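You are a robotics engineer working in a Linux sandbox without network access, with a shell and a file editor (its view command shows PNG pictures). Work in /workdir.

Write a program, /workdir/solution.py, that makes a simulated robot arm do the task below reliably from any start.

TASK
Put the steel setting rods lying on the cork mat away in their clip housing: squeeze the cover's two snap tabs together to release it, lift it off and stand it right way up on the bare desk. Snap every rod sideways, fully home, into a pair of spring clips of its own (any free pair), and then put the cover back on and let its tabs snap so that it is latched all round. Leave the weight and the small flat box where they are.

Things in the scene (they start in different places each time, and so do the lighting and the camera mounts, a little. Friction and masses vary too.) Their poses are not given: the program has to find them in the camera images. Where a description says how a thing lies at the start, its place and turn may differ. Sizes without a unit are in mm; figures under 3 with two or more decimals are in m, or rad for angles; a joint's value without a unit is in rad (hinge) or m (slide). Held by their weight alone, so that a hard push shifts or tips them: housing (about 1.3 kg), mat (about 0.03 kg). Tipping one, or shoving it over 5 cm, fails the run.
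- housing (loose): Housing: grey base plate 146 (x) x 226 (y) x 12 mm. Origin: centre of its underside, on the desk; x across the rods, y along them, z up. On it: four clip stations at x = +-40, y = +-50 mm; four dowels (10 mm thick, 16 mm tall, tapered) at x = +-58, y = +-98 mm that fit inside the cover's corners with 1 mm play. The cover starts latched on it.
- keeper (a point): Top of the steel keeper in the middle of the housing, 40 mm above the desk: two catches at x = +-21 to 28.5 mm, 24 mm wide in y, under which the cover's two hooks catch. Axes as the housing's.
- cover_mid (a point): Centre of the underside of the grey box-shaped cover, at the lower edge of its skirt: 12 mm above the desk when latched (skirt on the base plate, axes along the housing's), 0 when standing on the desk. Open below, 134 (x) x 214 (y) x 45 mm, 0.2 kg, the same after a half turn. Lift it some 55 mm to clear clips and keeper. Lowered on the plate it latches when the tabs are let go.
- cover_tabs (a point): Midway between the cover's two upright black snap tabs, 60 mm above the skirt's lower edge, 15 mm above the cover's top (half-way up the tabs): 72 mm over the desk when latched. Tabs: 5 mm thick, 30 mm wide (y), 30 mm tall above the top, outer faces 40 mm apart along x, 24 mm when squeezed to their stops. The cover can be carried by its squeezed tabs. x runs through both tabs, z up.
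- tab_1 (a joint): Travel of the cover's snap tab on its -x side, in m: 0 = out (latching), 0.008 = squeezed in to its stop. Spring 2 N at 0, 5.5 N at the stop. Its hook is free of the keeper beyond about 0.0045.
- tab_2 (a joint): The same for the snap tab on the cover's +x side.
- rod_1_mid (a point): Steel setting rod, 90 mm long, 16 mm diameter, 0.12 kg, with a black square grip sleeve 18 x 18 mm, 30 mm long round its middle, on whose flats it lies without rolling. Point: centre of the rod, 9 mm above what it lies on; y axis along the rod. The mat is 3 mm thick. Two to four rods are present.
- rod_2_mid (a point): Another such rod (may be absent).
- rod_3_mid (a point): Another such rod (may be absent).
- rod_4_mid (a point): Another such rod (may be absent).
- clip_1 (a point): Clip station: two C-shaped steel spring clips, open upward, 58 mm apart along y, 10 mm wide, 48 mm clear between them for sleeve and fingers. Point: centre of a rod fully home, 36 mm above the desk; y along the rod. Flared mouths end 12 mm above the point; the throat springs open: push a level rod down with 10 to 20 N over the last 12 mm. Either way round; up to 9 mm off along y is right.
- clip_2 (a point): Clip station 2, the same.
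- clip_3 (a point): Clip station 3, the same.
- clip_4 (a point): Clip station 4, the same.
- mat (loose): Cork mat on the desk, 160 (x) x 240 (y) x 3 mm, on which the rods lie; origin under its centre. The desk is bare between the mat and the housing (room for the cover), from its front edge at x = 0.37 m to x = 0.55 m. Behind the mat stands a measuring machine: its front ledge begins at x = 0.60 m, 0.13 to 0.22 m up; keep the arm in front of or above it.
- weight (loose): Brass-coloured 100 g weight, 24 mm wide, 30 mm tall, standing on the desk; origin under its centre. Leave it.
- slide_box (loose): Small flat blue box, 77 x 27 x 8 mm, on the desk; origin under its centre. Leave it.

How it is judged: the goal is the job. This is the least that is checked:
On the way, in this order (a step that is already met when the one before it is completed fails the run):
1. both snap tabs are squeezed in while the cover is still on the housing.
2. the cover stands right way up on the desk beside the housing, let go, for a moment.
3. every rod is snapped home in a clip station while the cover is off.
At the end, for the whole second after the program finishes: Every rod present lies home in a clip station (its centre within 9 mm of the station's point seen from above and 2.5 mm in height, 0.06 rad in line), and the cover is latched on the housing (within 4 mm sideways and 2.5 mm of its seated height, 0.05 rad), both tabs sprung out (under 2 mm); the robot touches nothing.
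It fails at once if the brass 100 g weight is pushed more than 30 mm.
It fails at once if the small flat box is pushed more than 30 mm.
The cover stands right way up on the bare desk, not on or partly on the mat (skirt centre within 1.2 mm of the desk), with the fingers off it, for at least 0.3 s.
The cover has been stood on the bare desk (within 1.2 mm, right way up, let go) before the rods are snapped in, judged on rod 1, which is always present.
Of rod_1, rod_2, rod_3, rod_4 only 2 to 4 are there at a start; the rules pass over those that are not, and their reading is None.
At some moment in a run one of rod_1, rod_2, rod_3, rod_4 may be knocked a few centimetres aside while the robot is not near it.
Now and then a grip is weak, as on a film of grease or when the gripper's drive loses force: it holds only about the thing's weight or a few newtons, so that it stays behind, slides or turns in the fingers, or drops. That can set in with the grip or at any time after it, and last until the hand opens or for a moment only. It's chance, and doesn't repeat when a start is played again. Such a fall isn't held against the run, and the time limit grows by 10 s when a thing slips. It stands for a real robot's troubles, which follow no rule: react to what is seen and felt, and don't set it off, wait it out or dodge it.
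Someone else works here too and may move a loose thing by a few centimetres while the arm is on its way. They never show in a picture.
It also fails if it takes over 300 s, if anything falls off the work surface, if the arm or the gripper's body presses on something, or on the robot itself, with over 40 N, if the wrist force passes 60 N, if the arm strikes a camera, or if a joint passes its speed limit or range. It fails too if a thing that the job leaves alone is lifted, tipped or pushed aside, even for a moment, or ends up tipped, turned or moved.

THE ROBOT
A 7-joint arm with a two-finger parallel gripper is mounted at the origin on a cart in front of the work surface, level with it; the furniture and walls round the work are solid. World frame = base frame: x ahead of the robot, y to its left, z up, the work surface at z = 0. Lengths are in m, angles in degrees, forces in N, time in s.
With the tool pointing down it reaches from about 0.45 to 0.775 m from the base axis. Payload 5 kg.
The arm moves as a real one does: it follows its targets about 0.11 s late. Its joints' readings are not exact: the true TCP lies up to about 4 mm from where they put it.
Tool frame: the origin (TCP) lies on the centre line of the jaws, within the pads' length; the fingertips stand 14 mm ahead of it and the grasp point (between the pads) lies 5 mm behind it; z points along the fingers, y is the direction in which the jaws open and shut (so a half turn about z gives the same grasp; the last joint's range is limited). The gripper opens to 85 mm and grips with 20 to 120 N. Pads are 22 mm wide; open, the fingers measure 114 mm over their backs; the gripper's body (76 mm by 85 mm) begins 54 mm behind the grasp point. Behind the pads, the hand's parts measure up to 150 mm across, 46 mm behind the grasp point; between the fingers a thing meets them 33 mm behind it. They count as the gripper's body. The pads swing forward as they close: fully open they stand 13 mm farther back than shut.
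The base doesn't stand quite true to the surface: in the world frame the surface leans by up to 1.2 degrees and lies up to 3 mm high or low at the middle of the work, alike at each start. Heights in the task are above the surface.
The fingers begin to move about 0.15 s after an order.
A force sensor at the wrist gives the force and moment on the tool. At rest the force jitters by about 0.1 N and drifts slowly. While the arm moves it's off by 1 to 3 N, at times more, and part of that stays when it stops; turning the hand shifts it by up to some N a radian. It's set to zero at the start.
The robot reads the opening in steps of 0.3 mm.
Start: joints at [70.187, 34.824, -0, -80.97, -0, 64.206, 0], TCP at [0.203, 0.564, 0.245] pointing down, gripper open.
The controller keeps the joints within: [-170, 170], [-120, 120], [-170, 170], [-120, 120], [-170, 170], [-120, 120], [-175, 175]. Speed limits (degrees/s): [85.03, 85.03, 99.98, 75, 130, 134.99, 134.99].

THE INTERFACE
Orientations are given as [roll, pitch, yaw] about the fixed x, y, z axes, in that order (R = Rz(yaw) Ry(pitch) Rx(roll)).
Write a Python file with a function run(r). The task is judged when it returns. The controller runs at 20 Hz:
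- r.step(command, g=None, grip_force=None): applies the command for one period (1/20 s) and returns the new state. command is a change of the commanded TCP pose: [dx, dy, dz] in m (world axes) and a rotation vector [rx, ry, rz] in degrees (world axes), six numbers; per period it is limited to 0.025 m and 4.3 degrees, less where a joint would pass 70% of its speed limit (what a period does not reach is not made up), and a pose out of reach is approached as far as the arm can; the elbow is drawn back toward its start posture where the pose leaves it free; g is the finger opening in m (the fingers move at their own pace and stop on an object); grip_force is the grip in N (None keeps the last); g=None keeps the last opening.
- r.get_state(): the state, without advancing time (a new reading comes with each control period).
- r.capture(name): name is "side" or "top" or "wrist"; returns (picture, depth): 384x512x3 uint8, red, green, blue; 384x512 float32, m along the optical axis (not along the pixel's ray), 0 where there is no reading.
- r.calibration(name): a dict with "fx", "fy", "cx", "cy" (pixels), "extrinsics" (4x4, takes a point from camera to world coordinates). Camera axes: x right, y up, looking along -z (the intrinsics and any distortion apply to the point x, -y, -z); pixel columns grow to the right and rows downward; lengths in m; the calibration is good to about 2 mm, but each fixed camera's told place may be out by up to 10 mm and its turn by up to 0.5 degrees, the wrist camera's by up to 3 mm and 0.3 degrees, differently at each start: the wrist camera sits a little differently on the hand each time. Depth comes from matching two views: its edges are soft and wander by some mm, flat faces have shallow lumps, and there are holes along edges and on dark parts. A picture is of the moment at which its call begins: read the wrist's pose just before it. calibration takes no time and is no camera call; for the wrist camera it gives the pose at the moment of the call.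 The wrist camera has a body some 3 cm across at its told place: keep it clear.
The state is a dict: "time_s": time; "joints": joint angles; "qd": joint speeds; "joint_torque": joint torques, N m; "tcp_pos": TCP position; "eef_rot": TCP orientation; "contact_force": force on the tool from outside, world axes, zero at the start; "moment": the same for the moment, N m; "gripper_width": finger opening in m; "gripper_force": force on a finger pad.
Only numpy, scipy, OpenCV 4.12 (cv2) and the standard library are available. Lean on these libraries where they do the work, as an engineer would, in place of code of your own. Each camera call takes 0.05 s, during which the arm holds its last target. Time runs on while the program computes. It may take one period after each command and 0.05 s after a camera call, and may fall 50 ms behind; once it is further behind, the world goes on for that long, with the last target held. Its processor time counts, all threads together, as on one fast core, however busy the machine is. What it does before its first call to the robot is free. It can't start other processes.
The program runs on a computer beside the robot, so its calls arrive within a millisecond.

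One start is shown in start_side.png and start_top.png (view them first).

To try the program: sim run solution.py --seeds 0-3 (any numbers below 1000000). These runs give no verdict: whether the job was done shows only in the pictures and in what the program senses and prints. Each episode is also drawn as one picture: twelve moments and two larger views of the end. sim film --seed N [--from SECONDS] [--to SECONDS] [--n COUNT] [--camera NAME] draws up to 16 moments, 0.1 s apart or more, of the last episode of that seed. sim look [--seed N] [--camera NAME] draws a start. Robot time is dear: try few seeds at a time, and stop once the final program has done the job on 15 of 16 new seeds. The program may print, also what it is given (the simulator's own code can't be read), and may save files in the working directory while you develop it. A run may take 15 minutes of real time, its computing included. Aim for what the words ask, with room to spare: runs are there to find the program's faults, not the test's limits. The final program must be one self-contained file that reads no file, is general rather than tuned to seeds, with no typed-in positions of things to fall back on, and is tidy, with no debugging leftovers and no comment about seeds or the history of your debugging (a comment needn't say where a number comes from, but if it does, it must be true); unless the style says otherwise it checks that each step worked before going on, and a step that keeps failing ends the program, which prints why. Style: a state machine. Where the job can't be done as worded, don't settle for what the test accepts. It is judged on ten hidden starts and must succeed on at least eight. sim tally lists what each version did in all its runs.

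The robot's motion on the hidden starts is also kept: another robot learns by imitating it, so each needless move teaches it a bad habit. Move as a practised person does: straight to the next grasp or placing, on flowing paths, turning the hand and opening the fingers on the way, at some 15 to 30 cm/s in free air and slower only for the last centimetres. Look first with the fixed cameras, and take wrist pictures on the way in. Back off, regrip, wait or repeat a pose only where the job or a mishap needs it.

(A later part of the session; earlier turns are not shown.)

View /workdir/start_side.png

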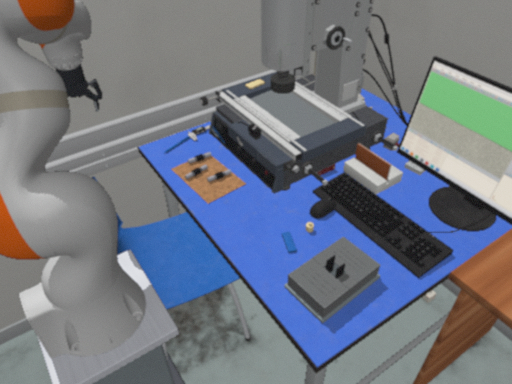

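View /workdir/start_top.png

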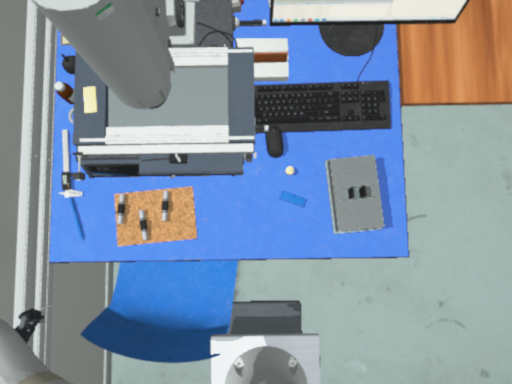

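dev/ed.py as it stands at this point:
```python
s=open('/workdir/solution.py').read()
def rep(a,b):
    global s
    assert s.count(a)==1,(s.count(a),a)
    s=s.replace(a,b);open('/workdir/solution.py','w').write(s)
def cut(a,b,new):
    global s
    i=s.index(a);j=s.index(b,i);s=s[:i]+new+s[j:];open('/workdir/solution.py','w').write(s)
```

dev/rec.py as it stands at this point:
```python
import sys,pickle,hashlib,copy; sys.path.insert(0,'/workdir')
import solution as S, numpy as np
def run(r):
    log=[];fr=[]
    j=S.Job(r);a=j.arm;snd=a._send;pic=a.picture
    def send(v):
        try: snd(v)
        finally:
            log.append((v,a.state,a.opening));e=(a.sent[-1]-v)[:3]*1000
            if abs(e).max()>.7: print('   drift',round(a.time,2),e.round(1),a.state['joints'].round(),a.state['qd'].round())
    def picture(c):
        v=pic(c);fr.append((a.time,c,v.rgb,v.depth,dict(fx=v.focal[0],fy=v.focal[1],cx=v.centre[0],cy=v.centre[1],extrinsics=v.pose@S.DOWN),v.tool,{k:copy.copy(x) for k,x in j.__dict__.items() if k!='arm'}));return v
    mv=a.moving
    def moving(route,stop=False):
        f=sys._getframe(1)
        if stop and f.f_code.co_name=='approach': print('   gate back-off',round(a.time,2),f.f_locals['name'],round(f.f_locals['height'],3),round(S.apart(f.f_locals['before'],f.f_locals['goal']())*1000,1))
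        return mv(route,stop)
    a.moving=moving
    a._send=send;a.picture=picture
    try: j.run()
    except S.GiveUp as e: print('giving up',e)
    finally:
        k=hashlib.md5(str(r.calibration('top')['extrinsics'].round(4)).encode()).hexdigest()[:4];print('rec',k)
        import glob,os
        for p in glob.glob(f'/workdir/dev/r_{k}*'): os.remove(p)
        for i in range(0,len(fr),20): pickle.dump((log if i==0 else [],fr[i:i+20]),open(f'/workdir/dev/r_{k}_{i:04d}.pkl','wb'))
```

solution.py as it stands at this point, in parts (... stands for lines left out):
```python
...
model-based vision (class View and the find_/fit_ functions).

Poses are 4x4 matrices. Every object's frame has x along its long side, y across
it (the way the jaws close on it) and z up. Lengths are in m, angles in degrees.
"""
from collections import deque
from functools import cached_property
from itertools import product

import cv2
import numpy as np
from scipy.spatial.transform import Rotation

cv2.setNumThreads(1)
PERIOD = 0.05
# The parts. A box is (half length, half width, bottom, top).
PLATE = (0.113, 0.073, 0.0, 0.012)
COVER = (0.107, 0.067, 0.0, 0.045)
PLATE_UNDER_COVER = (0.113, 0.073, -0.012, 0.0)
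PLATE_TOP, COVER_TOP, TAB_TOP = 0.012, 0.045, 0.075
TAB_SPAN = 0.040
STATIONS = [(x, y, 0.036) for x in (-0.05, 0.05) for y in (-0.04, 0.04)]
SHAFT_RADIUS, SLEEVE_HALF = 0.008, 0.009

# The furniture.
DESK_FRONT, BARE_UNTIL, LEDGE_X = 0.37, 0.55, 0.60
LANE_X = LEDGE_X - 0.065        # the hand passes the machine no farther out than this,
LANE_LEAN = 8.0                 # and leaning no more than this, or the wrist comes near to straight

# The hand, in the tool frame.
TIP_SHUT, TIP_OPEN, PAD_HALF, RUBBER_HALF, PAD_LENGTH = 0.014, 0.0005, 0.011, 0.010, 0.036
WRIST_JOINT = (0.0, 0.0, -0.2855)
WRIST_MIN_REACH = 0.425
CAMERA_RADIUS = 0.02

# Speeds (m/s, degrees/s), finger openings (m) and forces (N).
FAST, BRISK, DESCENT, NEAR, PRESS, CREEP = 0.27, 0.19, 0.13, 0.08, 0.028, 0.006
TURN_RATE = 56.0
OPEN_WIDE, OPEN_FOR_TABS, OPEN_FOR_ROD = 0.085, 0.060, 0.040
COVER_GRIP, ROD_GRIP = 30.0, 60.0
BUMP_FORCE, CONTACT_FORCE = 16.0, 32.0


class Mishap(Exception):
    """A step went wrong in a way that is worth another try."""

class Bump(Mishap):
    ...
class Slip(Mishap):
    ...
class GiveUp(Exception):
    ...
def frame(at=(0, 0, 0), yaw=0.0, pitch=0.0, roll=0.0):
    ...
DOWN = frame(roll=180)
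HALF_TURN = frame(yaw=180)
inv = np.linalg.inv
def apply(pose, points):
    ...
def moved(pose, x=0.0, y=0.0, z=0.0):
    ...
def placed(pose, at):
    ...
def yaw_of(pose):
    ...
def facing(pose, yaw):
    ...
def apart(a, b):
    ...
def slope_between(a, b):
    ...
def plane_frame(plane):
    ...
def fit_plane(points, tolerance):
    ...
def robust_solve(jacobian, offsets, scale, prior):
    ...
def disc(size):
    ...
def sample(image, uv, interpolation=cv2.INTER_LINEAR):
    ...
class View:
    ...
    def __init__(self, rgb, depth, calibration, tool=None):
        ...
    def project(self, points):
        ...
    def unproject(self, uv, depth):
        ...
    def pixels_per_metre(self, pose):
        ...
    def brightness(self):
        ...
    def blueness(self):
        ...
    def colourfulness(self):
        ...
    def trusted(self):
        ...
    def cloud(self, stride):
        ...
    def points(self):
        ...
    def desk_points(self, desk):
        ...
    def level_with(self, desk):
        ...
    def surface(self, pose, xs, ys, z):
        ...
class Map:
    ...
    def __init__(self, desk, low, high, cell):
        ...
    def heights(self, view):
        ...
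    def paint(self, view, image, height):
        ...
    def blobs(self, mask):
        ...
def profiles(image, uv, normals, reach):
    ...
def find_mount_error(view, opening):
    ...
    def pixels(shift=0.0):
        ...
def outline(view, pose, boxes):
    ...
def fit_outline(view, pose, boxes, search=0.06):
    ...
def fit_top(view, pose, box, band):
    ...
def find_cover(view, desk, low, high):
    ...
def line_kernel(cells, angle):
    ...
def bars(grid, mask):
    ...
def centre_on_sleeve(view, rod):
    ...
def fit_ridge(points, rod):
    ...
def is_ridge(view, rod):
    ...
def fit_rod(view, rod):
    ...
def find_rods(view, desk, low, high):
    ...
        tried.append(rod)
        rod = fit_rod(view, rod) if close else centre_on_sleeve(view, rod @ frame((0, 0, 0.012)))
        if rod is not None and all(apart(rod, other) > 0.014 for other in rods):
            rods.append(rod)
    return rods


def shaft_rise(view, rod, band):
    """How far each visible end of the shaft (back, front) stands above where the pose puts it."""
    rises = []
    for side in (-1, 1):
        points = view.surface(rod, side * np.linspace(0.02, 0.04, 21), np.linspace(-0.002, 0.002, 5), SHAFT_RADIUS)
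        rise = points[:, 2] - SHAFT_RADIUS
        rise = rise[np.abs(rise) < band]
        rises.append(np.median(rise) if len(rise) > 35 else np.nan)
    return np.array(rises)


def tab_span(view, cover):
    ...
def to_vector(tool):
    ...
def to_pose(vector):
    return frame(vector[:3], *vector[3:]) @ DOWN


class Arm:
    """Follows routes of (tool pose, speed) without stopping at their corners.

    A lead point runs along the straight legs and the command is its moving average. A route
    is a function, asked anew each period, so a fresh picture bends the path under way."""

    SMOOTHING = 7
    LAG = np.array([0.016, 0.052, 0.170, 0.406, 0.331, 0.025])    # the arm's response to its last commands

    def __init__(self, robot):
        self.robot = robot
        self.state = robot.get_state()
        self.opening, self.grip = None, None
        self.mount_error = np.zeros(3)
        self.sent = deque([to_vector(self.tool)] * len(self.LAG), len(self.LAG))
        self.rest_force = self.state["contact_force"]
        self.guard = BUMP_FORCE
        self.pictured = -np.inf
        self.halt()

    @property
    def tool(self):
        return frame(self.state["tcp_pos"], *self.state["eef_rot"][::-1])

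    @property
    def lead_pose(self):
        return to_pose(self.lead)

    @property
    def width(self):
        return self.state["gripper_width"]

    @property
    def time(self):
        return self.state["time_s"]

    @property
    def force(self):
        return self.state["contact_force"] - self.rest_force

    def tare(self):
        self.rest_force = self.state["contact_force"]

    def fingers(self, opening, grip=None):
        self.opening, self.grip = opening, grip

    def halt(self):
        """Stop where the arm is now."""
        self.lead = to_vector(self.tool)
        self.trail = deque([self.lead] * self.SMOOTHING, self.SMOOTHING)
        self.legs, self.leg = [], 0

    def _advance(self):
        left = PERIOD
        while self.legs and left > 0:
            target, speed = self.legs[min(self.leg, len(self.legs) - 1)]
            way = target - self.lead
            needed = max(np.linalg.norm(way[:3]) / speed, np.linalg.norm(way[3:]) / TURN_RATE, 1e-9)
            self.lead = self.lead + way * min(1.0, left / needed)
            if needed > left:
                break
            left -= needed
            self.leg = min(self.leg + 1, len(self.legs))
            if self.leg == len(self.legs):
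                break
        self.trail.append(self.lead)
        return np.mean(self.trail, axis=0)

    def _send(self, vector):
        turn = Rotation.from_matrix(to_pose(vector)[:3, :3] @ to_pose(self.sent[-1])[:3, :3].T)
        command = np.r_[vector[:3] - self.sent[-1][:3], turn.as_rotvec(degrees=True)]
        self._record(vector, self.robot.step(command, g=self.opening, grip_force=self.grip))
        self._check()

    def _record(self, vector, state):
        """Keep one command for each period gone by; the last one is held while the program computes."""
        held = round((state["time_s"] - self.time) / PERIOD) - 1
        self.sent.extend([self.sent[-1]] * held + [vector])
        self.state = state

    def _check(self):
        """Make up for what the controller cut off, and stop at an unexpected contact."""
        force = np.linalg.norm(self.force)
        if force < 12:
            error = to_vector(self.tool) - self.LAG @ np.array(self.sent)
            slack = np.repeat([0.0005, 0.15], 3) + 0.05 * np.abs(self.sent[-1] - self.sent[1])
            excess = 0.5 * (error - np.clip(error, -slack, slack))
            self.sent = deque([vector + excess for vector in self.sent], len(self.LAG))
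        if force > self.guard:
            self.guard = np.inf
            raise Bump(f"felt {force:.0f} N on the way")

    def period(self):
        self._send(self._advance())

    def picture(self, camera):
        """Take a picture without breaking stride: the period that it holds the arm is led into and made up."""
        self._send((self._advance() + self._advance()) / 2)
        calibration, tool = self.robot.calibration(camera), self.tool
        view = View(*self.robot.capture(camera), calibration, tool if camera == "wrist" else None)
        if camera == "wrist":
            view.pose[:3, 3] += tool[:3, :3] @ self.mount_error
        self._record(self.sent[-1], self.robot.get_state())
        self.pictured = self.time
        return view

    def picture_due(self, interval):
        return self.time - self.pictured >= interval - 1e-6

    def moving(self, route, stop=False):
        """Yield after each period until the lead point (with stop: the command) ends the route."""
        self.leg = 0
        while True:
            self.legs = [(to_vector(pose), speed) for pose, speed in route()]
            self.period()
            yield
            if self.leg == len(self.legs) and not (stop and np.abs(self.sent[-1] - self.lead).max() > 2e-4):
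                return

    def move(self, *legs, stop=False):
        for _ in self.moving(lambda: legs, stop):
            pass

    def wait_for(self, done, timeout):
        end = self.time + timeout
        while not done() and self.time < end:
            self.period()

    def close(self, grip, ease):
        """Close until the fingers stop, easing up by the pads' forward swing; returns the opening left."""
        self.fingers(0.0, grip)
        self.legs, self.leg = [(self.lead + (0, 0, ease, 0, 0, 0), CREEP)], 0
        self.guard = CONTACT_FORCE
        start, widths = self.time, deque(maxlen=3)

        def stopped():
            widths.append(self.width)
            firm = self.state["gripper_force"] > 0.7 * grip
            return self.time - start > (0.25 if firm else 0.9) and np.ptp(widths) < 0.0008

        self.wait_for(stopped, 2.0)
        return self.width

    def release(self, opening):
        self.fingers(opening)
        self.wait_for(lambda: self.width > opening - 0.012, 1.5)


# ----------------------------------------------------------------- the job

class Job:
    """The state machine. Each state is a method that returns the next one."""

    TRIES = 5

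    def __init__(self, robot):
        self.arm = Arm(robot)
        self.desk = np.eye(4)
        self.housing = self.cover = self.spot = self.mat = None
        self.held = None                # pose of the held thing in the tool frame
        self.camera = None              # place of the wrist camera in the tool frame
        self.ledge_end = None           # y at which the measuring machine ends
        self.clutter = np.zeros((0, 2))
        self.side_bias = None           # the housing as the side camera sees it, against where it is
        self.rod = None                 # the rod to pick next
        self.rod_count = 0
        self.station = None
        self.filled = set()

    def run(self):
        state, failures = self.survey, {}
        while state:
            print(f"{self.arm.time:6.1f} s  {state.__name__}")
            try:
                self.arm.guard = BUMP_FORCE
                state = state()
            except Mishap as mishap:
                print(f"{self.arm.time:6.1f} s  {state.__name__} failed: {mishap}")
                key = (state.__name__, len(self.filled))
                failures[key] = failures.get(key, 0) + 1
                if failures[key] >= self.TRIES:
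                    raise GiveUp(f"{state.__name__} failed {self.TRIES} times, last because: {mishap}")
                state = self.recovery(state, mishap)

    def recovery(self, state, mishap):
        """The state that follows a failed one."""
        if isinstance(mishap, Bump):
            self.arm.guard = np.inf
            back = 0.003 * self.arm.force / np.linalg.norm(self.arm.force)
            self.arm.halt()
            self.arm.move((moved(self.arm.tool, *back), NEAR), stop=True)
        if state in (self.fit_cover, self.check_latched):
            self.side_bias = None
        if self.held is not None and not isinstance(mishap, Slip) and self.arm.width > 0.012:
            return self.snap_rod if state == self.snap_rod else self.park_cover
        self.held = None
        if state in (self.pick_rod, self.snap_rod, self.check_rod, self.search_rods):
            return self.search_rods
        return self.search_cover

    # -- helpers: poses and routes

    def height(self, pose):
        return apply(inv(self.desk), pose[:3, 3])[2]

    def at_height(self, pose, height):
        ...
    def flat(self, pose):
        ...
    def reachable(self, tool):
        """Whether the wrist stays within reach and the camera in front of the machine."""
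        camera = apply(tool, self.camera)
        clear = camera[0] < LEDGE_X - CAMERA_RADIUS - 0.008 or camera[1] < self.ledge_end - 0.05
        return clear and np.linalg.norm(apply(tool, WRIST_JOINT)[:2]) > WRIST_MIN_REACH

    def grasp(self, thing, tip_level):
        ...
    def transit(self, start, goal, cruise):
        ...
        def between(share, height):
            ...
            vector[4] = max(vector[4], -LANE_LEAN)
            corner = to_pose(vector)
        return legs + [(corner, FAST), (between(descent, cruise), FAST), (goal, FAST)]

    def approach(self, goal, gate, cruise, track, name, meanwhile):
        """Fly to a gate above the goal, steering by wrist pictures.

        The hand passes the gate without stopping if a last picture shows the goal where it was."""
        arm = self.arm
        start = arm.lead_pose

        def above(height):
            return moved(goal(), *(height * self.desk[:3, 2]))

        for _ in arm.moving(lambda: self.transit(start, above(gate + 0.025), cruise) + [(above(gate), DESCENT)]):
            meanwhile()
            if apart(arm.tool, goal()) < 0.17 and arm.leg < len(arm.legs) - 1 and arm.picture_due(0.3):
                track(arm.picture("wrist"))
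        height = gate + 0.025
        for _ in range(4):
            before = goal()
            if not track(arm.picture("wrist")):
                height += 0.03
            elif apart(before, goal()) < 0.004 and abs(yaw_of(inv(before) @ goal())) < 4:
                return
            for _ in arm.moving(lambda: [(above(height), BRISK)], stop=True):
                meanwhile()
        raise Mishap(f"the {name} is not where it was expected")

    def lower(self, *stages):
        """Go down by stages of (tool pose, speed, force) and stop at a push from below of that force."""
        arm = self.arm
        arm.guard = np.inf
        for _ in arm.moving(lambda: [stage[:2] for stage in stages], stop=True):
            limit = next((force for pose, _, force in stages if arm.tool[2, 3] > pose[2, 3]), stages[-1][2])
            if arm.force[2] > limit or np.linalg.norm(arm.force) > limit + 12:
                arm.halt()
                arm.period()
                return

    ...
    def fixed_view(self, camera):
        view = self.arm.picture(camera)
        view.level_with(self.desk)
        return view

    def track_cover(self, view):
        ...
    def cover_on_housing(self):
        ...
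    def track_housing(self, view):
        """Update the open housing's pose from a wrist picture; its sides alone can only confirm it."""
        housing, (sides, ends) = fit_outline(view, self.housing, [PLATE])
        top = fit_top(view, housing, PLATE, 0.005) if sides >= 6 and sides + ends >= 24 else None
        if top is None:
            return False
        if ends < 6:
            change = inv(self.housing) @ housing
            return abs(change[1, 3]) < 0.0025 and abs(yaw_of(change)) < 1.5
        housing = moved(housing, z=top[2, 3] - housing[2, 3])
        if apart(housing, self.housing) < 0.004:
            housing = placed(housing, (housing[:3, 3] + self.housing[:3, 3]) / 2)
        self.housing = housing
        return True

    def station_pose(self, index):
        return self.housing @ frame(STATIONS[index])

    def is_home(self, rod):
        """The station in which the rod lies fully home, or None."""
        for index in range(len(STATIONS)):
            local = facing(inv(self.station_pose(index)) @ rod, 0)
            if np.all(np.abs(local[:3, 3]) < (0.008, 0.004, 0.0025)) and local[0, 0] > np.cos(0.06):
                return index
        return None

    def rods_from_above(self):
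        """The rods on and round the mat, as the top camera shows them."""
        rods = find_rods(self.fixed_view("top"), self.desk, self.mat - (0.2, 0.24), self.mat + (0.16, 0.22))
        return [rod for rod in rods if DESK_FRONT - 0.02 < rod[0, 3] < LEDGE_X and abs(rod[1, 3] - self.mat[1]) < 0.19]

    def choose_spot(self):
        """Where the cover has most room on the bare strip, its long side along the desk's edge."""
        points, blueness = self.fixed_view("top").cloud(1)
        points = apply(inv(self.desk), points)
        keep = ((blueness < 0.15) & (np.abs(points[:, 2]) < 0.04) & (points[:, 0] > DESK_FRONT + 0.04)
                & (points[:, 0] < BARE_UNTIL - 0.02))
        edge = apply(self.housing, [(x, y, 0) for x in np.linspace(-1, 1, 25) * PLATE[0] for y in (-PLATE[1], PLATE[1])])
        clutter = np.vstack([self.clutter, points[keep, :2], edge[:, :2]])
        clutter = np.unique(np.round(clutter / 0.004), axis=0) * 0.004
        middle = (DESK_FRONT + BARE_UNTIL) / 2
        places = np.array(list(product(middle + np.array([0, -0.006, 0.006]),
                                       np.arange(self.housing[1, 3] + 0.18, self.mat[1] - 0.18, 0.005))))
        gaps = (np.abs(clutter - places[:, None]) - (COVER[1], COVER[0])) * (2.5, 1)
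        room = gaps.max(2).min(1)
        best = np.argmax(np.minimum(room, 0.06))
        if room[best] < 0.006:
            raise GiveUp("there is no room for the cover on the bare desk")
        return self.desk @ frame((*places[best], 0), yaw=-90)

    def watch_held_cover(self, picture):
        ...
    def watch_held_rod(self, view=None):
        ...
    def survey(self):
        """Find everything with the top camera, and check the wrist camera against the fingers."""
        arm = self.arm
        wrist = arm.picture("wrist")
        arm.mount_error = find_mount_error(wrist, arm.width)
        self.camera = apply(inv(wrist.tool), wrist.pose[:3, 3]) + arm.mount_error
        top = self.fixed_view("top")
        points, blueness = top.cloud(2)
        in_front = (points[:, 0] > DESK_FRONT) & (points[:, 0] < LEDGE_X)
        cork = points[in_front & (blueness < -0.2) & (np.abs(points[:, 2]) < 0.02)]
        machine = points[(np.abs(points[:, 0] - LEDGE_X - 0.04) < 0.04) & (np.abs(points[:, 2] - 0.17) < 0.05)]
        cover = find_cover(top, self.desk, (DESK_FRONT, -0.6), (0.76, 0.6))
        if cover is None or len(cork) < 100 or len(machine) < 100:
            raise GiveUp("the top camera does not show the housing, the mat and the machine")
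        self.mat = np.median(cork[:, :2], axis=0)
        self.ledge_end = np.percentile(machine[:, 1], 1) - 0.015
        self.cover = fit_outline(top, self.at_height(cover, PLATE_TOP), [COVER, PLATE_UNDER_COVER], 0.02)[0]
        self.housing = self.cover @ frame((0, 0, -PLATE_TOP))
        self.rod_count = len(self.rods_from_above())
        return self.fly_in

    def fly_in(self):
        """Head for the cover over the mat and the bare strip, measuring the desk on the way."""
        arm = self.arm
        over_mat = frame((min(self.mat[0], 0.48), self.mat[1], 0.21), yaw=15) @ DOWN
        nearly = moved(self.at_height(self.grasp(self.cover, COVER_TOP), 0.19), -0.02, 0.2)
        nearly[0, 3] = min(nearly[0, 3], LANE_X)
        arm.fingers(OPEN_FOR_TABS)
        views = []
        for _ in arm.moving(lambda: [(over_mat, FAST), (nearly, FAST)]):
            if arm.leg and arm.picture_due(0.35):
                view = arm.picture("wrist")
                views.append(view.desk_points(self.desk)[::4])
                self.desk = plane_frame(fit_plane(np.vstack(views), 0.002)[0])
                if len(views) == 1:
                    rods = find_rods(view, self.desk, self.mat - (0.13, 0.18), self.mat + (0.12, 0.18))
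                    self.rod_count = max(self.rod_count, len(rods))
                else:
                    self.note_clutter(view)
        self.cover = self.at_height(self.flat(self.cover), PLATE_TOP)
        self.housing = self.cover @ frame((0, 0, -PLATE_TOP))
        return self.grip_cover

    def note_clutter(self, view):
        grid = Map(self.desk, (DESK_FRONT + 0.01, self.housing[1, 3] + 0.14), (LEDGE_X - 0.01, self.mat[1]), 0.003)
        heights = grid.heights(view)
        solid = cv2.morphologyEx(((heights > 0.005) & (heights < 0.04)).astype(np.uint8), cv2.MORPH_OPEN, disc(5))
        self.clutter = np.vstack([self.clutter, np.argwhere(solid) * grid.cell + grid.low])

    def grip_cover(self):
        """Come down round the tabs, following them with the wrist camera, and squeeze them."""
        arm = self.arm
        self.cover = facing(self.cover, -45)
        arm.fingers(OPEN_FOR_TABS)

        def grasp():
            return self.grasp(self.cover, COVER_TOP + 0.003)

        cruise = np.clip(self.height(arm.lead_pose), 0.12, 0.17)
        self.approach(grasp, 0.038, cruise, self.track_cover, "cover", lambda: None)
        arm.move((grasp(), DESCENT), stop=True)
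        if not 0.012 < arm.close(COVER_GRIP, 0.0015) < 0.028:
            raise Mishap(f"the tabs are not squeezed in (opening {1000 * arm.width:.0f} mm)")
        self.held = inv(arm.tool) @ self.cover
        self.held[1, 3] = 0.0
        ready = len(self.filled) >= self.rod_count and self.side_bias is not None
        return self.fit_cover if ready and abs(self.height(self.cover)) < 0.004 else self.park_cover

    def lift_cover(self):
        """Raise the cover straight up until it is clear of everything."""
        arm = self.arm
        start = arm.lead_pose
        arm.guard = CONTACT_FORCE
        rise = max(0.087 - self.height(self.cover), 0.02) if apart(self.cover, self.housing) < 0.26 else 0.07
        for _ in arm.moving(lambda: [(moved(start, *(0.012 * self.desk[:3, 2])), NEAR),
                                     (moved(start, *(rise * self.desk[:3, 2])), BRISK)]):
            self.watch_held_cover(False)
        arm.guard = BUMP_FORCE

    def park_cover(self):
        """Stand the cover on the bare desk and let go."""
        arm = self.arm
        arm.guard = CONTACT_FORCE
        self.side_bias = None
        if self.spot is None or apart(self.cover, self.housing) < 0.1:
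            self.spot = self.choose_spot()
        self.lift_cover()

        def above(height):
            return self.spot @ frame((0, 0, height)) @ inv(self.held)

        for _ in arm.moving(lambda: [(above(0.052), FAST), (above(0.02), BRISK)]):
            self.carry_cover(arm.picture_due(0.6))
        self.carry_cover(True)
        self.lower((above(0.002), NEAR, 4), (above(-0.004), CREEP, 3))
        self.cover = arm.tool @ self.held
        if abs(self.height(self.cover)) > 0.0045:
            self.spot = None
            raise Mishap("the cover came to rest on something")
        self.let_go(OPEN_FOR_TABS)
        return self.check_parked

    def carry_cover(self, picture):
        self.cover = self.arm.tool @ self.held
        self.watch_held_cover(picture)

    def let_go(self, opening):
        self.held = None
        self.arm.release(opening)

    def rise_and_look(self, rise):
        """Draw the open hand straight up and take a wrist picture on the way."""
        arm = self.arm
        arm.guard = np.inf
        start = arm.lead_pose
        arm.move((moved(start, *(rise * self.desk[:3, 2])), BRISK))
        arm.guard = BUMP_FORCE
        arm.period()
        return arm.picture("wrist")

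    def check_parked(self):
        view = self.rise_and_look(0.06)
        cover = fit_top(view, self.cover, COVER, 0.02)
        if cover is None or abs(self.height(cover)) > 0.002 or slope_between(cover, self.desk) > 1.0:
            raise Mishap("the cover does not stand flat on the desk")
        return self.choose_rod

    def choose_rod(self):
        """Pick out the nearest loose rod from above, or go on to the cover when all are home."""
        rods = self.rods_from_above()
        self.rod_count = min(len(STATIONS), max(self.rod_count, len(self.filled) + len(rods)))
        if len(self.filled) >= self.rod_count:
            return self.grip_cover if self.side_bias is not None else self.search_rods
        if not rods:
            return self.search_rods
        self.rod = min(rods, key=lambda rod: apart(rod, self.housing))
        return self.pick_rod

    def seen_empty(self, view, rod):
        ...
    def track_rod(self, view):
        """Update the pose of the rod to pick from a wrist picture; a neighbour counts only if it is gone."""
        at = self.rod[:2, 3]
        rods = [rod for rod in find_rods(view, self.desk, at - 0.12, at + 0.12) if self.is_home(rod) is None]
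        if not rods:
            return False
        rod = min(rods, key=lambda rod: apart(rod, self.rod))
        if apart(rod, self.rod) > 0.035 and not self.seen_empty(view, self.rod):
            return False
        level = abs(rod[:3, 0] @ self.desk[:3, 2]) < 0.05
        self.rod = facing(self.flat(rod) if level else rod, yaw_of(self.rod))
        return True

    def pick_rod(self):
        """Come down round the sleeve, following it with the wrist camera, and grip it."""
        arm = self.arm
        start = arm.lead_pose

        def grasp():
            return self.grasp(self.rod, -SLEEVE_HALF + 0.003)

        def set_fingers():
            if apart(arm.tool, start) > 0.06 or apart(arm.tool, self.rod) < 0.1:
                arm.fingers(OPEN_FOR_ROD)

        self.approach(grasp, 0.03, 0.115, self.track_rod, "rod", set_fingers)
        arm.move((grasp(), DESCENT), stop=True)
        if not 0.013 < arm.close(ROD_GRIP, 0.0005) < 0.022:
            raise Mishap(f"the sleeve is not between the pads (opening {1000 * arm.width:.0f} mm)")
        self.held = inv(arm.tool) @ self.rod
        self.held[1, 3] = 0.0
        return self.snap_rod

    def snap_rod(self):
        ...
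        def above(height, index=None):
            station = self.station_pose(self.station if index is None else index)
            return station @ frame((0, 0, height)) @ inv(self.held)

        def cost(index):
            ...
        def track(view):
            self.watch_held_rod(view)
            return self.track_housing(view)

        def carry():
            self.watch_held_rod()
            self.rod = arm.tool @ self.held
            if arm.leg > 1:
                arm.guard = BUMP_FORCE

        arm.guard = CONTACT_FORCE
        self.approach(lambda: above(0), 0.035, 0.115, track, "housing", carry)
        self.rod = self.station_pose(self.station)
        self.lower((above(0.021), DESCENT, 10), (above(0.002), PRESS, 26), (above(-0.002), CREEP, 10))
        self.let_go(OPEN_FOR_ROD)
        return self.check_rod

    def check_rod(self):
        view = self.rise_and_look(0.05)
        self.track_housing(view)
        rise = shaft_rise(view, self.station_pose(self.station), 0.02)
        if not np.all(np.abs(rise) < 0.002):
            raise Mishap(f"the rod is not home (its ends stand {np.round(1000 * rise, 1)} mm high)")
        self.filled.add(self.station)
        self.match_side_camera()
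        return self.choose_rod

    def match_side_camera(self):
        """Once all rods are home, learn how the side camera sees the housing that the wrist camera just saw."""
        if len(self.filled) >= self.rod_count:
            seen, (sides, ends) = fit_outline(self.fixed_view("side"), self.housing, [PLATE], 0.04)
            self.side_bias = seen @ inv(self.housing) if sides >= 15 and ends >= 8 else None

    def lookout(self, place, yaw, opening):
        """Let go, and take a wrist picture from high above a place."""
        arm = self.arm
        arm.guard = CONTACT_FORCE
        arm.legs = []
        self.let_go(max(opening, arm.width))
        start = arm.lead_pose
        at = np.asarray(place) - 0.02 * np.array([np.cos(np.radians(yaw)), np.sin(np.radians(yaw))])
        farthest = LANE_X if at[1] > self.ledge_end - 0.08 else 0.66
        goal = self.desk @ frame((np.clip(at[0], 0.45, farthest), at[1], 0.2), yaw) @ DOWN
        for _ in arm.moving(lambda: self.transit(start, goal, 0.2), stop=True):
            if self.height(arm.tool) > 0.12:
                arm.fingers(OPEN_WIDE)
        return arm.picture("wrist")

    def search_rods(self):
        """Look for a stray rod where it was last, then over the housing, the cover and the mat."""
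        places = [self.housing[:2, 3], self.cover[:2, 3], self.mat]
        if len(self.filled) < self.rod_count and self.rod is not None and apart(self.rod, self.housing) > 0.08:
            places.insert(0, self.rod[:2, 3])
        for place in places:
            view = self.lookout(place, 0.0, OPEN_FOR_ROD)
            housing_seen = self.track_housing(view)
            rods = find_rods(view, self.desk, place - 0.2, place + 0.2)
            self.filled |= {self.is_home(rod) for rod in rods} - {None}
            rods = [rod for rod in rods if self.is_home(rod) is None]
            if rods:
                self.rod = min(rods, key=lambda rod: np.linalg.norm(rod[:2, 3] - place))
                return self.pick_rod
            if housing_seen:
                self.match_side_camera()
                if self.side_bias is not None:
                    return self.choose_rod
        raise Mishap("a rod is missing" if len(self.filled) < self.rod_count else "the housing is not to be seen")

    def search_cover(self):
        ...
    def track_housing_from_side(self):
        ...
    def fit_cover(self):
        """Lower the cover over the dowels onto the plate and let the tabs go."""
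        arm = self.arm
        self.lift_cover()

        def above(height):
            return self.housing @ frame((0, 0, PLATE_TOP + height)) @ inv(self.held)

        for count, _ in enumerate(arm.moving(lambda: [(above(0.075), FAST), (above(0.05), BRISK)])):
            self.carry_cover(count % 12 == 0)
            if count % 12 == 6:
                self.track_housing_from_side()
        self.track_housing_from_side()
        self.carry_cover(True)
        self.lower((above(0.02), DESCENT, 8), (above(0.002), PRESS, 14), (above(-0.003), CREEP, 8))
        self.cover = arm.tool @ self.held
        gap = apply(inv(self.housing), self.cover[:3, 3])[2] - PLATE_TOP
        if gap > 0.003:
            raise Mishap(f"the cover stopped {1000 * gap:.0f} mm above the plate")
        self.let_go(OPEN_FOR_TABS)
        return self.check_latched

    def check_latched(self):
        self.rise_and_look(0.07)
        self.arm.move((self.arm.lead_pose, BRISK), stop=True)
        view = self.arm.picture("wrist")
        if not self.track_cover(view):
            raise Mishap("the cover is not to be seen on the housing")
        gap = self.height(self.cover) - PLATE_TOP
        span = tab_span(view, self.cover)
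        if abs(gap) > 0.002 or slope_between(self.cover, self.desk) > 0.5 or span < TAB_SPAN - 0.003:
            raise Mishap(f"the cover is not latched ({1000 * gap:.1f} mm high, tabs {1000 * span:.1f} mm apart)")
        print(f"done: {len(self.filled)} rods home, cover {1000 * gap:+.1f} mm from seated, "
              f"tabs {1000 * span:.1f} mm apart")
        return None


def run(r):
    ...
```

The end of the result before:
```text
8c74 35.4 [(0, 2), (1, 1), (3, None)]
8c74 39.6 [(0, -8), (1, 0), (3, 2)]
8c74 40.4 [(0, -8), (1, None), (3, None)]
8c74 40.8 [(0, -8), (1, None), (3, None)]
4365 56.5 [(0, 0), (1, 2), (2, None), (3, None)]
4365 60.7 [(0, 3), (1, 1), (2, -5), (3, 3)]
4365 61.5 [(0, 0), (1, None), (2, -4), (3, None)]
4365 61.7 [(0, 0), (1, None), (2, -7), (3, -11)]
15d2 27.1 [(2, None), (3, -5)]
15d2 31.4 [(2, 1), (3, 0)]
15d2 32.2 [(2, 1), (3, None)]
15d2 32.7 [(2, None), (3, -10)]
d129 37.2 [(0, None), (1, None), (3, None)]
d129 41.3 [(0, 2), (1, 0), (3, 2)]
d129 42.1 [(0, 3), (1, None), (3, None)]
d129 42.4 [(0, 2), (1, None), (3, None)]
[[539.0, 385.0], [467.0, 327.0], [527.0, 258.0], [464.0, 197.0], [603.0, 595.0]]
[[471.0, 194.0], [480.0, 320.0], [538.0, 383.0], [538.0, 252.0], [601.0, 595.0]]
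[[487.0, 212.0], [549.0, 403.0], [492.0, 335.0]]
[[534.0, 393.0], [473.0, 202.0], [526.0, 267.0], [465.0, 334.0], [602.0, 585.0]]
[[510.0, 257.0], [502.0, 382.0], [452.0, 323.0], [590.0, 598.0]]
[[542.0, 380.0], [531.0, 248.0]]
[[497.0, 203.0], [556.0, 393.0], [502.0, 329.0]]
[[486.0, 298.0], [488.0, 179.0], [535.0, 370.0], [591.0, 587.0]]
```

```bash
cd /workdir/dev; python3 - <<'E'
from ed import *
# arm
rep('''        return self.time - self.pictured >= interval - 1e-6
''','''        """Whether it is time for a picture, with enough of the route left to take it in stride."""
        return self.time - self.pictured >= interval - 1e-6 and self.way_left > 0.025

    @property
    def way_left(self):
        return np.linalg.norm(self.legs[-1][0][:3] - self.lead[:3]) if self.legs else 0.0
''')
rep("def close(self, grip, ease):","def close(self, grip, ease, meanwhile=None):")
rep('''        start, widths = self.time, deque(maxlen=3)
''','''        start, widths = self.time, deque(maxlen=3)
        if meanwhile:
            meanwhile()
''')
rep("COVER_GRIP, ROD_GRIP = 30.0, 60.0","COVER_GRIP, ROD_GRIP = 24.0, 35.0")
rep("OPEN_WIDE, OPEN_FOR_TABS, OPEN_FOR_ROD = 0.085, 0.060, 0.040","OPEN_WIDE, OPEN_FOR_TABS, OPEN_FOR_ROD, OPEN_NARROW = 0.085, 0.060, 0.040, 0.026")
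rep("SHAFT_RADIUS, SLEEVE_HALF = 0.008, 0.009\n","SHAFT_RADIUS, SLEEVE_HALF = 0.008, 0.009\nMAX_SLIDE = 0.0055              # a seated rod farther off along its axis is put back in the middle\n")
rep('''def shaft_rise(''','''def room_for_fingers(view, rod):
    """Whether the open fingers can come down on both sides of the sleeve."""
    x, y, z = np.abs(apply(inv(rod @ frame((0, 0, -1))), view.points)).T
    z = z - 1
    in_way = (y > 0.015) & (((x < 0.014) & (y < 0.037) & (z > -0.003)) | ((x < 0.02) & (y < 0.048) & (z > 0.028)))
    return in_way.sum() < 40


def shaft_rise(''')
rep('''    x, y, z = np.abs(apply(inv(rod @ frame((0, 0, -1))), view.points)).T
    z = z - 1
''','''    local = apply(inv(rod), view.points)
    x, y, z = np.abs(local[:, 0]), np.abs(local[:, 1]), local[:, 2]
''')
cut("        self.rod = None                 #","    def run(self)",'''        self.top_shift = np.zeros(2)    # the top camera's error, as the wrist camera finds it
        self.rod = None                 # the rod to pick next
        self.hemmed_in = False          # whether something lies close beside that rod
        self.rod_count = 0
        self.station = None
        self.filled = set()             # stations with a rod in them
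        self.doubted = set()            # filled stations that look disturbed from afar
        self.inspected = set()          # those of them that the wrist camera has been back to

''')
cut("        if state in (self.fit_cover, self.check_latched):","    # -- helpers: poses",'''        slipped = isinstance(mishap, Slip)
        if state in (self.fit_cover, self.check_latched) and not slipped:
            self.side_bias = None
        if self.held is not None and not slipped and self.arm.width > 0.012:
            return self.snap_rod if state == self.snap_rod else self.park_cover
        self.arm.legs = []
        if state == self.check_rod or (state == self.snap_rod and self.height(self.rod) < 0.02):
            self.let_go(OPEN_FOR_ROD)
            return self.pick_rod
        if state in (self.pick_rod, self.snap_rod, self.centre_rod, self.search_rods):
            return self.search_rods
        return self.search_cover

''')
rep('''        camera = apply(tool, self.camera)
        clear = camera[0] < LEDGE_X - CAMERA_RADIUS - 0.008 or camera[1] < self.ledge_end - 0.05
        return clear and np''','''        clear = all(x + radius < LEDGE_X - 0.008 or y + radius < self.ledge_end - 0.02 for (x, y, _), radius in
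                    ((apply(tool, self.camera), CAMERA_RADIUS), (apply(tool, FLANGE), FLANGE_RADIUS)))
        return clear and np''')
rep("stays within reach and the camera in front","stays within reach, and camera and flange in front")
rep("CAMERA_RADIUS = 0.02\n","FLANGE, FLANGE_RADIUS, CAMERA_RADIUS = (0.0, 0.0, -0.17), 0.05, 0.02\n")
cut("        The hand passes the gate without","    def lower(",'''        The hand passes the gate without stopping if a last picture shows the goal about where it was."""
        arm = self.arm
        start = arm.lead_pose

        def above(height):
            return moved(goal(), *(height * self.desk[:3, 2]))

        for _ in arm.moving(lambda: self.transit(start, above(gate + 0.025), cruise) + [(above(gate), DESCENT)]):
            meanwhile()
            if apart(arm.tool, goal()) < 0.17 and arm.picture_due(0.25):
                track(arm.picture("wrist"))
        height = gate
        for _ in range(5):
            before = goal()
            seen = track(arm.picture("wrist"))
            change = apart(before, goal()) + 0.001 * abs(yaw_of(inv(before) @ goal()))
            if seen and change < 0.012:
                if change > 0.003:
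                    arm.move((above(height), NEAR / 2))
                if height > gate:
                    arm.move((above(gate), BRISK))
                return
            height += 0.0 if seen else 0.04
            for _ in arm.moving(lambda: [(above(height), BRISK)], stop=True):
                meanwhile()
        raise Mishap(f"the {name} is not where it was expected")

''')
rep('''        arm.guard = np.inf
        for _ in arm.moving(lambda: [stage[:2]''','''        arm.guard = np.inf
        stages = [stage for stage in stages[:-1] if stage[0][2, 3] < arm.lead[2]] + [stages[-1]]
        for _ in arm.moving(lambda: [stage[:2]''')
rep('''        view.level_with(self.desk)
        return view
''','''        if camera == "top":
            view.pose[:2, 3] += self.top_shift
        view.level_with(self.desk)
        return view
''')
rep('''        if ends < 6:
            change = inv(self.housing) @ housing
            return abs(change[1, 3]) < 0.0025 and abs(yaw_of(change)) < 1.5
        housing = moved(housing, z=top[2, 3] - housing[2, 3])
''','''        change = inv(self.housing) @ housing
        slanting = abs(apply(inv(housing), view.pose[:3, 3])[1]) > PLATE[1]
        if slanting and apart(housing, self.housing) < 0.012:
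            return False
        if ends < 6 and abs(change[1, 3]) < 0.0025 and abs(yaw_of(change)) < 1.5:
            return True
        housing = moved(housing, z=top[2, 3] - housing[2, 3])
''')
rep('''        self.housing = housing
        return True
''','''        self.housing = housing
        return ends >= 6 and not slanting
''')
rep('''"""Update the open housing's pose from a wrist picture; its sides alone can only confirm it."""''','''"""Update the open housing's pose from a wrist picture; returns whether the pose is now sure.

        A slanting view, or one without an end of the plate, counts only if it shows a change."""''')
cut("    def is_home(self","    def choose_spot",'''    def station_of(self, rod):
        """The station into which the rod is snapped, or None."""
        for index in range(len(STATIONS)):
            local = facing(inv(self.station_pose(index)) @ rod, 0)
            if np.all(np.abs(local[:3, 3]) < (0.012, 0.004, 0.0025)) and local[0, 0] > np.cos(0.1):
                return index
        return None

    def slide_in(self, view, station):
        """How far along its axis the rod lies off the station's middle, or None if none is seen."""
        rod = centre_on_sleeve(view, station)
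        return None if rod is None else (inv(station) @ rod)[0, 3]

    def watch_stations(self):
        """With the arm out of the way, check with both fixed cameras that no seated rod has been knocked."""
        slides = {index: [] for index in self.filled - self.inspected}
        for camera in ("top", "side") if slides else ():
            view = self.fixed_view(camera)
            housing, (sides, ends) = fit_outline(view, self.housing, [PLATE])
            for index in slides if sides >= 30 and ends >= 15 else ():
                slides[index].append(self.slide_in(view, housing @ frame(STATIONS[index]) @ frame((0, 0, -0.002))))
        for index, readings in slides.items():
            found = [slide for slide in readings if slide is not None]
            if readings and (not found or abs(np.mean(found)) > MAX_SLIDE):
                self.doubted.add(index)

    def rods_from_above(self):
        """The rods on and round the mat, as the top camera shows them."""
        rods = find_rods(self.fixed_view("top"), self.desk, self.mat - (0.2, 0.28), self.mat + (0.16, 0.28))
        return [rod for rod in rods if DESK_FRONT - 0.02 < rod[0, 3] < LEDGE_X and abs(rod[1, 3] - self.mat[1]) < 0.23]

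''')
rep('''        edge = apply(self.housing,''','''        keep &= np.any(np.abs(apply(inv(self.cover), points)[:, :2]) > np.add(COVER[:2], 0.012), axis=1)
        ends = apply(self.rod, [(x, 0, 0) for x in (-0.04, 0, 0.04)]) if self.hemmed_in else np.zeros((0, 3))
        edge = apply(self.housing,''')
rep("points[keep, :2], edge[:, :2]])","points[keep, :2], edge[:, :2], ends[:, :2]])")
rep("        self.rod_count = len(self.rods_from_above())\n        return self.fly_in","        return self.fly_in")
rep('''        arm.fingers(OPEN_FOR_TABS)
        views = []
''','''        from_above = self.rods_from_above()
        arm.fingers(OPEN_FOR_TABS)
        views = []
''')
rep('''                    rods = find_rods(view, self.desk, self.mat - (0.13, 0.18), self.mat + (0.12, 0.18))
                    self.rod_count = max(self.rod_count, len(rods))
''','''                    self.count_rods(view, from_above)
''')
rep('''    def note_clutter(self, view):
''','''    def count_rods(self, view, from_above):
        """Count the rods, and learn the top camera's error from those that both cameras show."""
        rods = find_rods(view, self.desk, self.mat - (0.13, 0.18), self.mat + (0.12, 0.18))
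        self.rod_count = max(len(from_above), len(rods))
        shifts = [rod[:2, 3] - other[:2, 3] for rod, other in product(rods, from_above) if apart(rod, other) < 0.025]
        if shifts:
            self.top_shift = np.median(shifts, axis=0)

    def note_clutter(self, view):
        """Remember what stands on the desk between the mat and the housing."""
''')
rep('''        arm.move((grasp(), DESCENT), stop=True)
        if not 0.012 < arm.close(COVER_GRIP, 0.0015) < 0.028:
            raise Mishap(f"the tabs are not squeezed in (opening {1000 * arm.width:.0f} mm)")
''','''        arm.move((grasp(), DESCENT), stop=True)
        on_desk = abs(self.height(self.cover)) < 0.004
        ready = on_desk and len(self.filled) >= self.rod_count and self.side_bias is not None
        if not 0.012 < arm.close(COVER_GRIP, 0.0015, self.watch_stations if ready else None) < 0.028:
            raise Mishap(f"the tabs are not squeezed in (opening {1000 * arm.width:.0f} mm)")
        if ready and self.doubted:
            self.let_go(OPEN_FOR_TABS)
            return self.check_parked
''')
cut("        ready = len(self.filled) >= self.rod_count and self.side_bias is not None\n        return self.fit","    def lift_cover","        return self.fit_cover if ready else self.park_cover\n\n")
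rep('''            self.carry_cover(arm.picture_due(0.6))
        self.carry_cover(True)
''','''            self.carry_cover(arm.picture_due(0.5))
''')
cut("    def rise_and_look(","    def check_parked",'''    def rise_and_look(self, rise):
        """Start drawing the open hand straight up and take a wrist picture as it leaves."""
        arm = self.arm
        arm.guard = CONTACT_FORCE
        goal = moved(arm.lead_pose, *(rise * self.desk[:3, 2]))
        for _ in arm.moving(lambda: [(goal, BRISK)]):
            if arm.way_left < 0.042:
                break
        return arm.picture("wrist")

''')
rep("view = self.rise_and_look(0.06)","view = self.rise_and_look(0.07)")
rep("view = self.rise_and_look(0.05)","view = self.rise_and_look(0.068)")
rep('''        if len(self.filled) >= self.rod_count:
            return self.grip_cover if''','''        if self.doubted:
            return self.centre_rod
        if len(self.filled) >= self.rod_count:
            return self.grip_cover if''')
rep("if self.is_home(rod) is None]\n        if not rods:","if self.station_of(rod) is None]\n        if not rods:")
rep("        self.rod = facing(self.flat(rod) if level else rod, yaw_of(self.rod))\n","        self.rod = facing(self.flat(rod) if level else rod, yaw_of(self.rod))\n        self.hemmed_in = not room_for_fingers(view, self.rod)\n")
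cut("        arm.move((grasp(), DESCENT), stop=True)\n        if not 0.013","            raise Mishap(f\"the sleeve",'''        if self.hemmed_in:
            beside = np.abs(apply(inv(self.cover), self.rod[:3, 3])) - COVER[:2] if False else None
            arm.fingers(OPEN_NARROW)
            arm.move((moved(grasp(), z=0.025), NEAR), stop=True)
        self.lower((grasp(), PRESS if self.hemmed_in else DESCENT, 10))
        if not 0.013 < arm.close(ROD_GRIP, 0.0005, self.watch_stations) < 0.022:
''')
rep('''            beside = np.abs(apply(inv(self.cover), self.rod[:3, 3])) - COVER[:2] if False else None
''','''            gap = np.max(np.abs(apply(inv(self.cover), self.rod[:3, 3])[:2]) - COVER[:2])
            if 0 < gap < 0.05 and self.spot is not None and not self.cover_shifted:
                self.spot, self.cover_shifted = None, True
                return self.grip_cover
''')
rep("        self.rod_count = 0\n","        self.cover_shifted = False      # whether the cover has been moved out of a rod's way\n        self.rod_count = 0\n")
rep('''            station = self.station_pose(self.station if index is None else index)
            return station @ frame((0, 0, height)) @ inv(self.held)
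''','''            index = self.station if index is None else index
            outward = np.sign(STATIONS[index][0]) * (0.003 if self.doubted else 0.001)
            return self.station_pose(index) @ frame((outward, 0, height)) @ inv(self.held)
''')
rep('''            self.rod = arm.tool @ self.held
            if arm.leg > 1:
                arm.guard = BUMP_FORCE

        arm.guard = CONTACT_FORCE
        self.approach(lambda: above(0), 0.035, 0.115, track, "housing", carry)
        self.rod = self.station_pose(self.station)
''','''            if apart(arm.tool, start) > 0.02:
                self.rod = arm.tool @ self.held
                arm.guard = BUMP_FORCE

        if apart(above(0), start) > 0.004 or slope_between(above(0), start) > 3:
            arm.guard = CONTACT_FORCE
            self.approach(lambda: above(0), 0.035, 0.115, track, "housing", carry)
''')
cut("        self.track_housing(view)\n        rise = shaft","    def match_side",'''        self.track_housing(view)
        station = self.station_pose(self.station)
        rise = shaft_rise(view, station, 0.02)
        if not np.all(np.abs(rise) < 0.002):
            self.filled.discard(self.station)
            self.rod = station @ frame((0, 0, 0.007))
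            raise Mishap(f"the rod is not home (its ends stand {np.round(1000 * rise, 1)} mm high)")
        self.filled.add(self.station)
        slide = self.slide_in(view, station)
        if slide is not None and abs(slide) > MAX_SLIDE and self.station not in self.inspected:
            self.doubted.add(self.station)
        self.match_side_camera()
        return self.choose_rod

    def centre_rod(self):
        """Go back to a seated rod that has been knocked along its axis and slide it to the middle."""
        arm = self.arm
        self.station = self.doubted.pop()
        self.inspected.add(self.station)
        self.filled.discard(self.station)
        self.side_bias, self.rod, slide = None, None, 0.0

        def grasp(along):
            return self.grasp(self.station_pose(self.station) @ frame((along, 0, 0)), -SLEEVE_HALF + 0.002)

        def track(view):
            nonlocal slide
            seen = self.slide_in(view, self.station_pose(self.station)) if self.track_housing(view) else None
            slide = slide if seen is None else seen
            return seen is not None and np.all(np.abs(shaft_rise(view, self.station_pose(self.station), 0.02)) < 0.002)

        def set_fingers():
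            if apart(arm.tool, self.housing) < 0.15:
                arm.fingers(OPEN_FOR_ROD)

        self.approach(lambda: grasp(slide / 2), 0.035, 0.115, track, "seated rod", set_fingers)
        if abs(slide) > MAX_SLIDE - 0.002:
            self.lower((grasp(slide / 2), NEAR, 10))
            arm.close(ROD_GRIP, 0.0005)
            arm.move((moved(grasp(-slide / 2), z=0.0005), PRESS), stop=True)
            arm.release(OPEN_FOR_ROD)
        return self.check_rod

''')
rep('''            self.filled |= {self.is_home(rod) for rod in rods} - {None}
            rods = [rod for rod in rods if self.is_home(rod) is None]
            if rods:
                self.rod = min(rods, key=lambda rod: np.linalg.norm(rod[:2, 3] - place))
''','''            self.filled |= {self.station_of(rod) for rod in rods} - {None}
            rods = [rod for rod in rods if self.station_of(rod) is None]
            if rods:
                self.rod = max(rods, key=lambda rod: (room_for_fingers(view, rod), -np.linalg.norm(rod[:2, 3] - place)))
''')
cut("        for count, _ in enumerate(arm.moving(lambda: [(above(0.075)","        self.lower((above(0.02)",'''        cameras = cycle((self.track_housing_from_side, lambda: self.carry_cover(True)))
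        for _ in arm.moving(lambda: [(above(0.075), FAST), (above(0.045), DESCENT)]):
            self.carry_cover(False)
            if arm.leg:
                break
            if arm.picture_due(0.35):
                next(cameras)()
        before = self.housing
        self.track_housing_from_side()
        self.carry_cover(True)
        if self.housing is not before:
            arm.move((above(0.05), BRISK), stop=True)
''')
rep("from itertools import product","from itertools import cycle, product")
rep('''        self.rise_and_look(0.07)
        self.arm.move((self.arm.lead_pose, BRISK), stop=True)
''','''        self.arm.guard = CONTACT_FORCE
        self.arm.move((moved(self.arm.lead_pose, *(0.07 * self.desk[:3, 2])), BRISK), stop=True)
''')
s=open('rec.py').read()
s=s.replace("    a._send=send;","""    si=j.slide_in
    def slide_in(v,st):
        x=si(v,st);sl.append((sys._getframe(1).f_code.co_name[0],None if x is None else round(x*1000,1)));return x
    sl=[];j.slide_in=slide_in
    a._send=send;""").replace("print('rec',k)","print('rec',k,' '.join(f'{a}{b}' for a,b in sl))").replace("round(f.f_locals['height'],3),round(S.apart(f.f_locals['before'],f.f_locals['goal']())*1000,1)","f.f_locals['seen'],round(f.f_locals['change']*1000,1)")
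open('rec.py','w').write(s)
E
sed -i 's/is_home/station_of/' t4.py; cd ..; sim run dev/rec.py --seeds 7-10 | grep -vE "s  (survey|fly_in|grip_cover|park_cover|check_.*|choose_rod|pick_rod|snap_rod|fit_cover)$"
```

```text
seed 7: stopped at 50.16 s: the program stopped with an error, or used up its computing time (50.16 s, 0.06 s of it while the program computed)
  peaks (forces smoothed over 0.04 s; joint_speed as a share of its limit): {'wrist_N': 19.06, 'joint_speed': 0.6}; upsets: ['rod_3 knocked at 35.4 s']
  printed:
    Traceback (most recent call last):
      File "/workdir/dev/rec.py", line 30, in run
        for i in range(0,len(fr),20): pickle.dump((log if i==0 else [],fr[i:i+20]),open(f'/workdir/dev/r_{k}_{i:04d}.pkl','wb'))
                                      ~~~~~~~~~~~^^^^^^^^^^^^^^^^^^^^^^^^^^^^^^^^^^^^^^^^^^^^^^^^^^^^^^^^^^^^^^^^^^^^^^^^^^^^^^^
    AttributeError: Can't get local object 'run.<locals>.slide_in'
      38.1 s  centre_rod
       drift 43.91 [ 0.1 -0.8  0. ] [   6.   32.  -13. -109.    9.   40.   64.] [ 34.  -5. -11. -12.   8.  -5.  73.]
    done: 3 rods home, cover -0.4 mm from seated, tabs 40.5 mm apart
    rec 8c74 c0.0 w0.0 w-2.0 c0.0 w1.0 w0.0 w0.0 w-1.0 cNone w-8.0 w0.0 w2.0 w-9.0 w-2.0 w2.0 tNone t-8.0 t-9.0 c0.0 w0.0 w2.0 w-2.0 w2.0
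seed 8: stopped at 42.52 s: the program stopped with an error, or used up its computing time (42.52 s, 0.07 s of it while the program computed)
  peaks (forces smoothed over 0.04 s; joint_speed as a share of its limit): {'wrist_N': 21.88, 'joint_speed': 0.66}; upsets: ['rod_3 knocked at 17.2 s']
  printed:
    Traceback (most recent call last):
      File "/workdir/dev/rec.py", line 30, in run
        for i in range(0,len(fr),20): pickle.dump((log if i==0 else [],fr[i:i+20]),open(f'/workdir/dev/r_{k}_{i:04d}.pkl','wb'))
                                      ~~~~~~~~~~~^^^^^^^^^^^^^^^^^^^^^^^^^^^^^^^^^^^^^^^^^^^^^^^^^^^^^^^^^^^^^^^^^^^^^^^^^^^^^^^
    AttributeError: Can't get local object 'run.<locals>.slide_in'
       drift 18.52 [ 0. -1.  0.] [  16.   35.   -5. -108.   -1.   22.   11.] [ 43.   3. -19.  -0.  -4. -14.  39.]
       drift 18.57 [ 0.  -1.7  0. ] [  19.   35.   -6. -108.   -2.   21.   13.] [ 50.   5. -23.   1.  -4. -15.  45.]
       drift 18.62 [ 0.  -0.9  0. ] [  21.   35.   -7. -108.   -2.   21.   16.] [ 54.   8. -25.   3.  -4. -16.  48.]
       drift 18.67 [ 0.  -0.7  0. ] [  24.   36.   -9. -108.   -2.   20.   18.] [ 55.  12. -26.   4.  -4. -17.  49.]
       drift 18.82 [-0.  -1.3  0. ] [  31.   38.  -12. -107.   -2.   17.   24.] [ 30.  14. -16.   5.   0. -12.  26.]
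       drift 18.87 [ 0. -1.  0.] [  33.   39.  -13. -107.   -2.   17.   26.] [ 37.  24. -19.   8.   2. -18.  34.]
       drift 18.92 [ 0.  -0.9  0. ] [  35.   40.  -14. -107.   -2.   16.   28.] [ 33.  26. -17.   9.   3. -18.  31.]
    done: 3 rods home, cover -0.6 mm from seated, tabs 40.5 mm apart
    rec ce21 c-1.0 w-2.0 w-2.0 c1.0 w-2.0 w1.0 w-2.0 w0.0 c1.0 w-1.0 w2.0 w1.0 w-2.0 w-1.0 w1.0
seed 9: stopped at 5.67 s: the program stopped with an error, or used up its computing time (5.67 s, 0.12 s of it while the program computed)
  peaks (forces smoothed over 0.04 s; joint_speed as a share of its limit): {'wrist_N': 16.36, 'joint_speed': 0.4}
  printed:
    Traceback (most recent call last):
      File "/workdir/dev/rec.py", line 30, in run
        for i in range(0,len(fr),20): pickle.dump((log if i==0 else [],fr[i:i+20]),open(f'/workdir/dev/r_{k}_{i:04d}.pkl','wb'))
                                      ~~~~~~~~~~~^^^^^^^^^^^^^^^^^^^^^^^^^^^^^^^^^^^^^^^^^^^^^^^^^^^^^^^^^^^^^^^^^^^^^^^^^^^^^^^
    AttributeError: Can't get local object 'run.<locals>.slide_in'
    giving up there is no room for the cover on the bare desk
    rec f6fc 
seed 10: stopped at 52.63 s: the program stopped with an error, or used up its computing time (52.63 s, 0.07 s of it while the program computed)
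  peaks (forces smoothed over 0.04 s; joint_speed as a share of its limit): {'wrist_N': 21.96, 'joint_speed': 0.6}; upsets: ['rod_2 knocked at 17.9 s']
  printed:
    Traceback (most recent call last):
      File "/workdir/dev/rec.py", line 30, in run
        for i in range(0,len(fr),20): pickle.dump((log if i==0 else [],fr[i:i+20]),open(f'/workdir/dev/r_{k}_{i:04d}.pkl','wb'))
                                      ~~~~~~~~~~~^^^^^^^^^^^^^^^^^^^^^^^^^^^^^^^^^^^^^^^^^^^^^^^^^^^^^^^^^^^^^^^^^^^^^^^^^^^^^^^
    AttributeError: Can't get local object 'run.<locals>.slide_in'
    done: 4 rods home, cover +0.9 mm from seated, tabs 40.5 mm apart
    rec 234d c-0.0 w0.0 w0.0 c2.0 w0.0 w3.0 w0.0 w1.0 c0.0 w1.0 w-0.0 w3.0 w0.0 w-0.0 w1.0 c1.0 w1.0 w1.0 w2.0 w3.0 w0.0 w0.0 w0.0 w1.0
seed 7 drawn, picture: /workdir/pics/film_31_7.png
seed 8 drawn, picture: /workdir/pics/film_31_8.png
seed 9 drawn, picture: /workdir/pics/film_31_9.png
seed 10 drawn, picture: /workdir/pics/film_31_10.png
4 run
```

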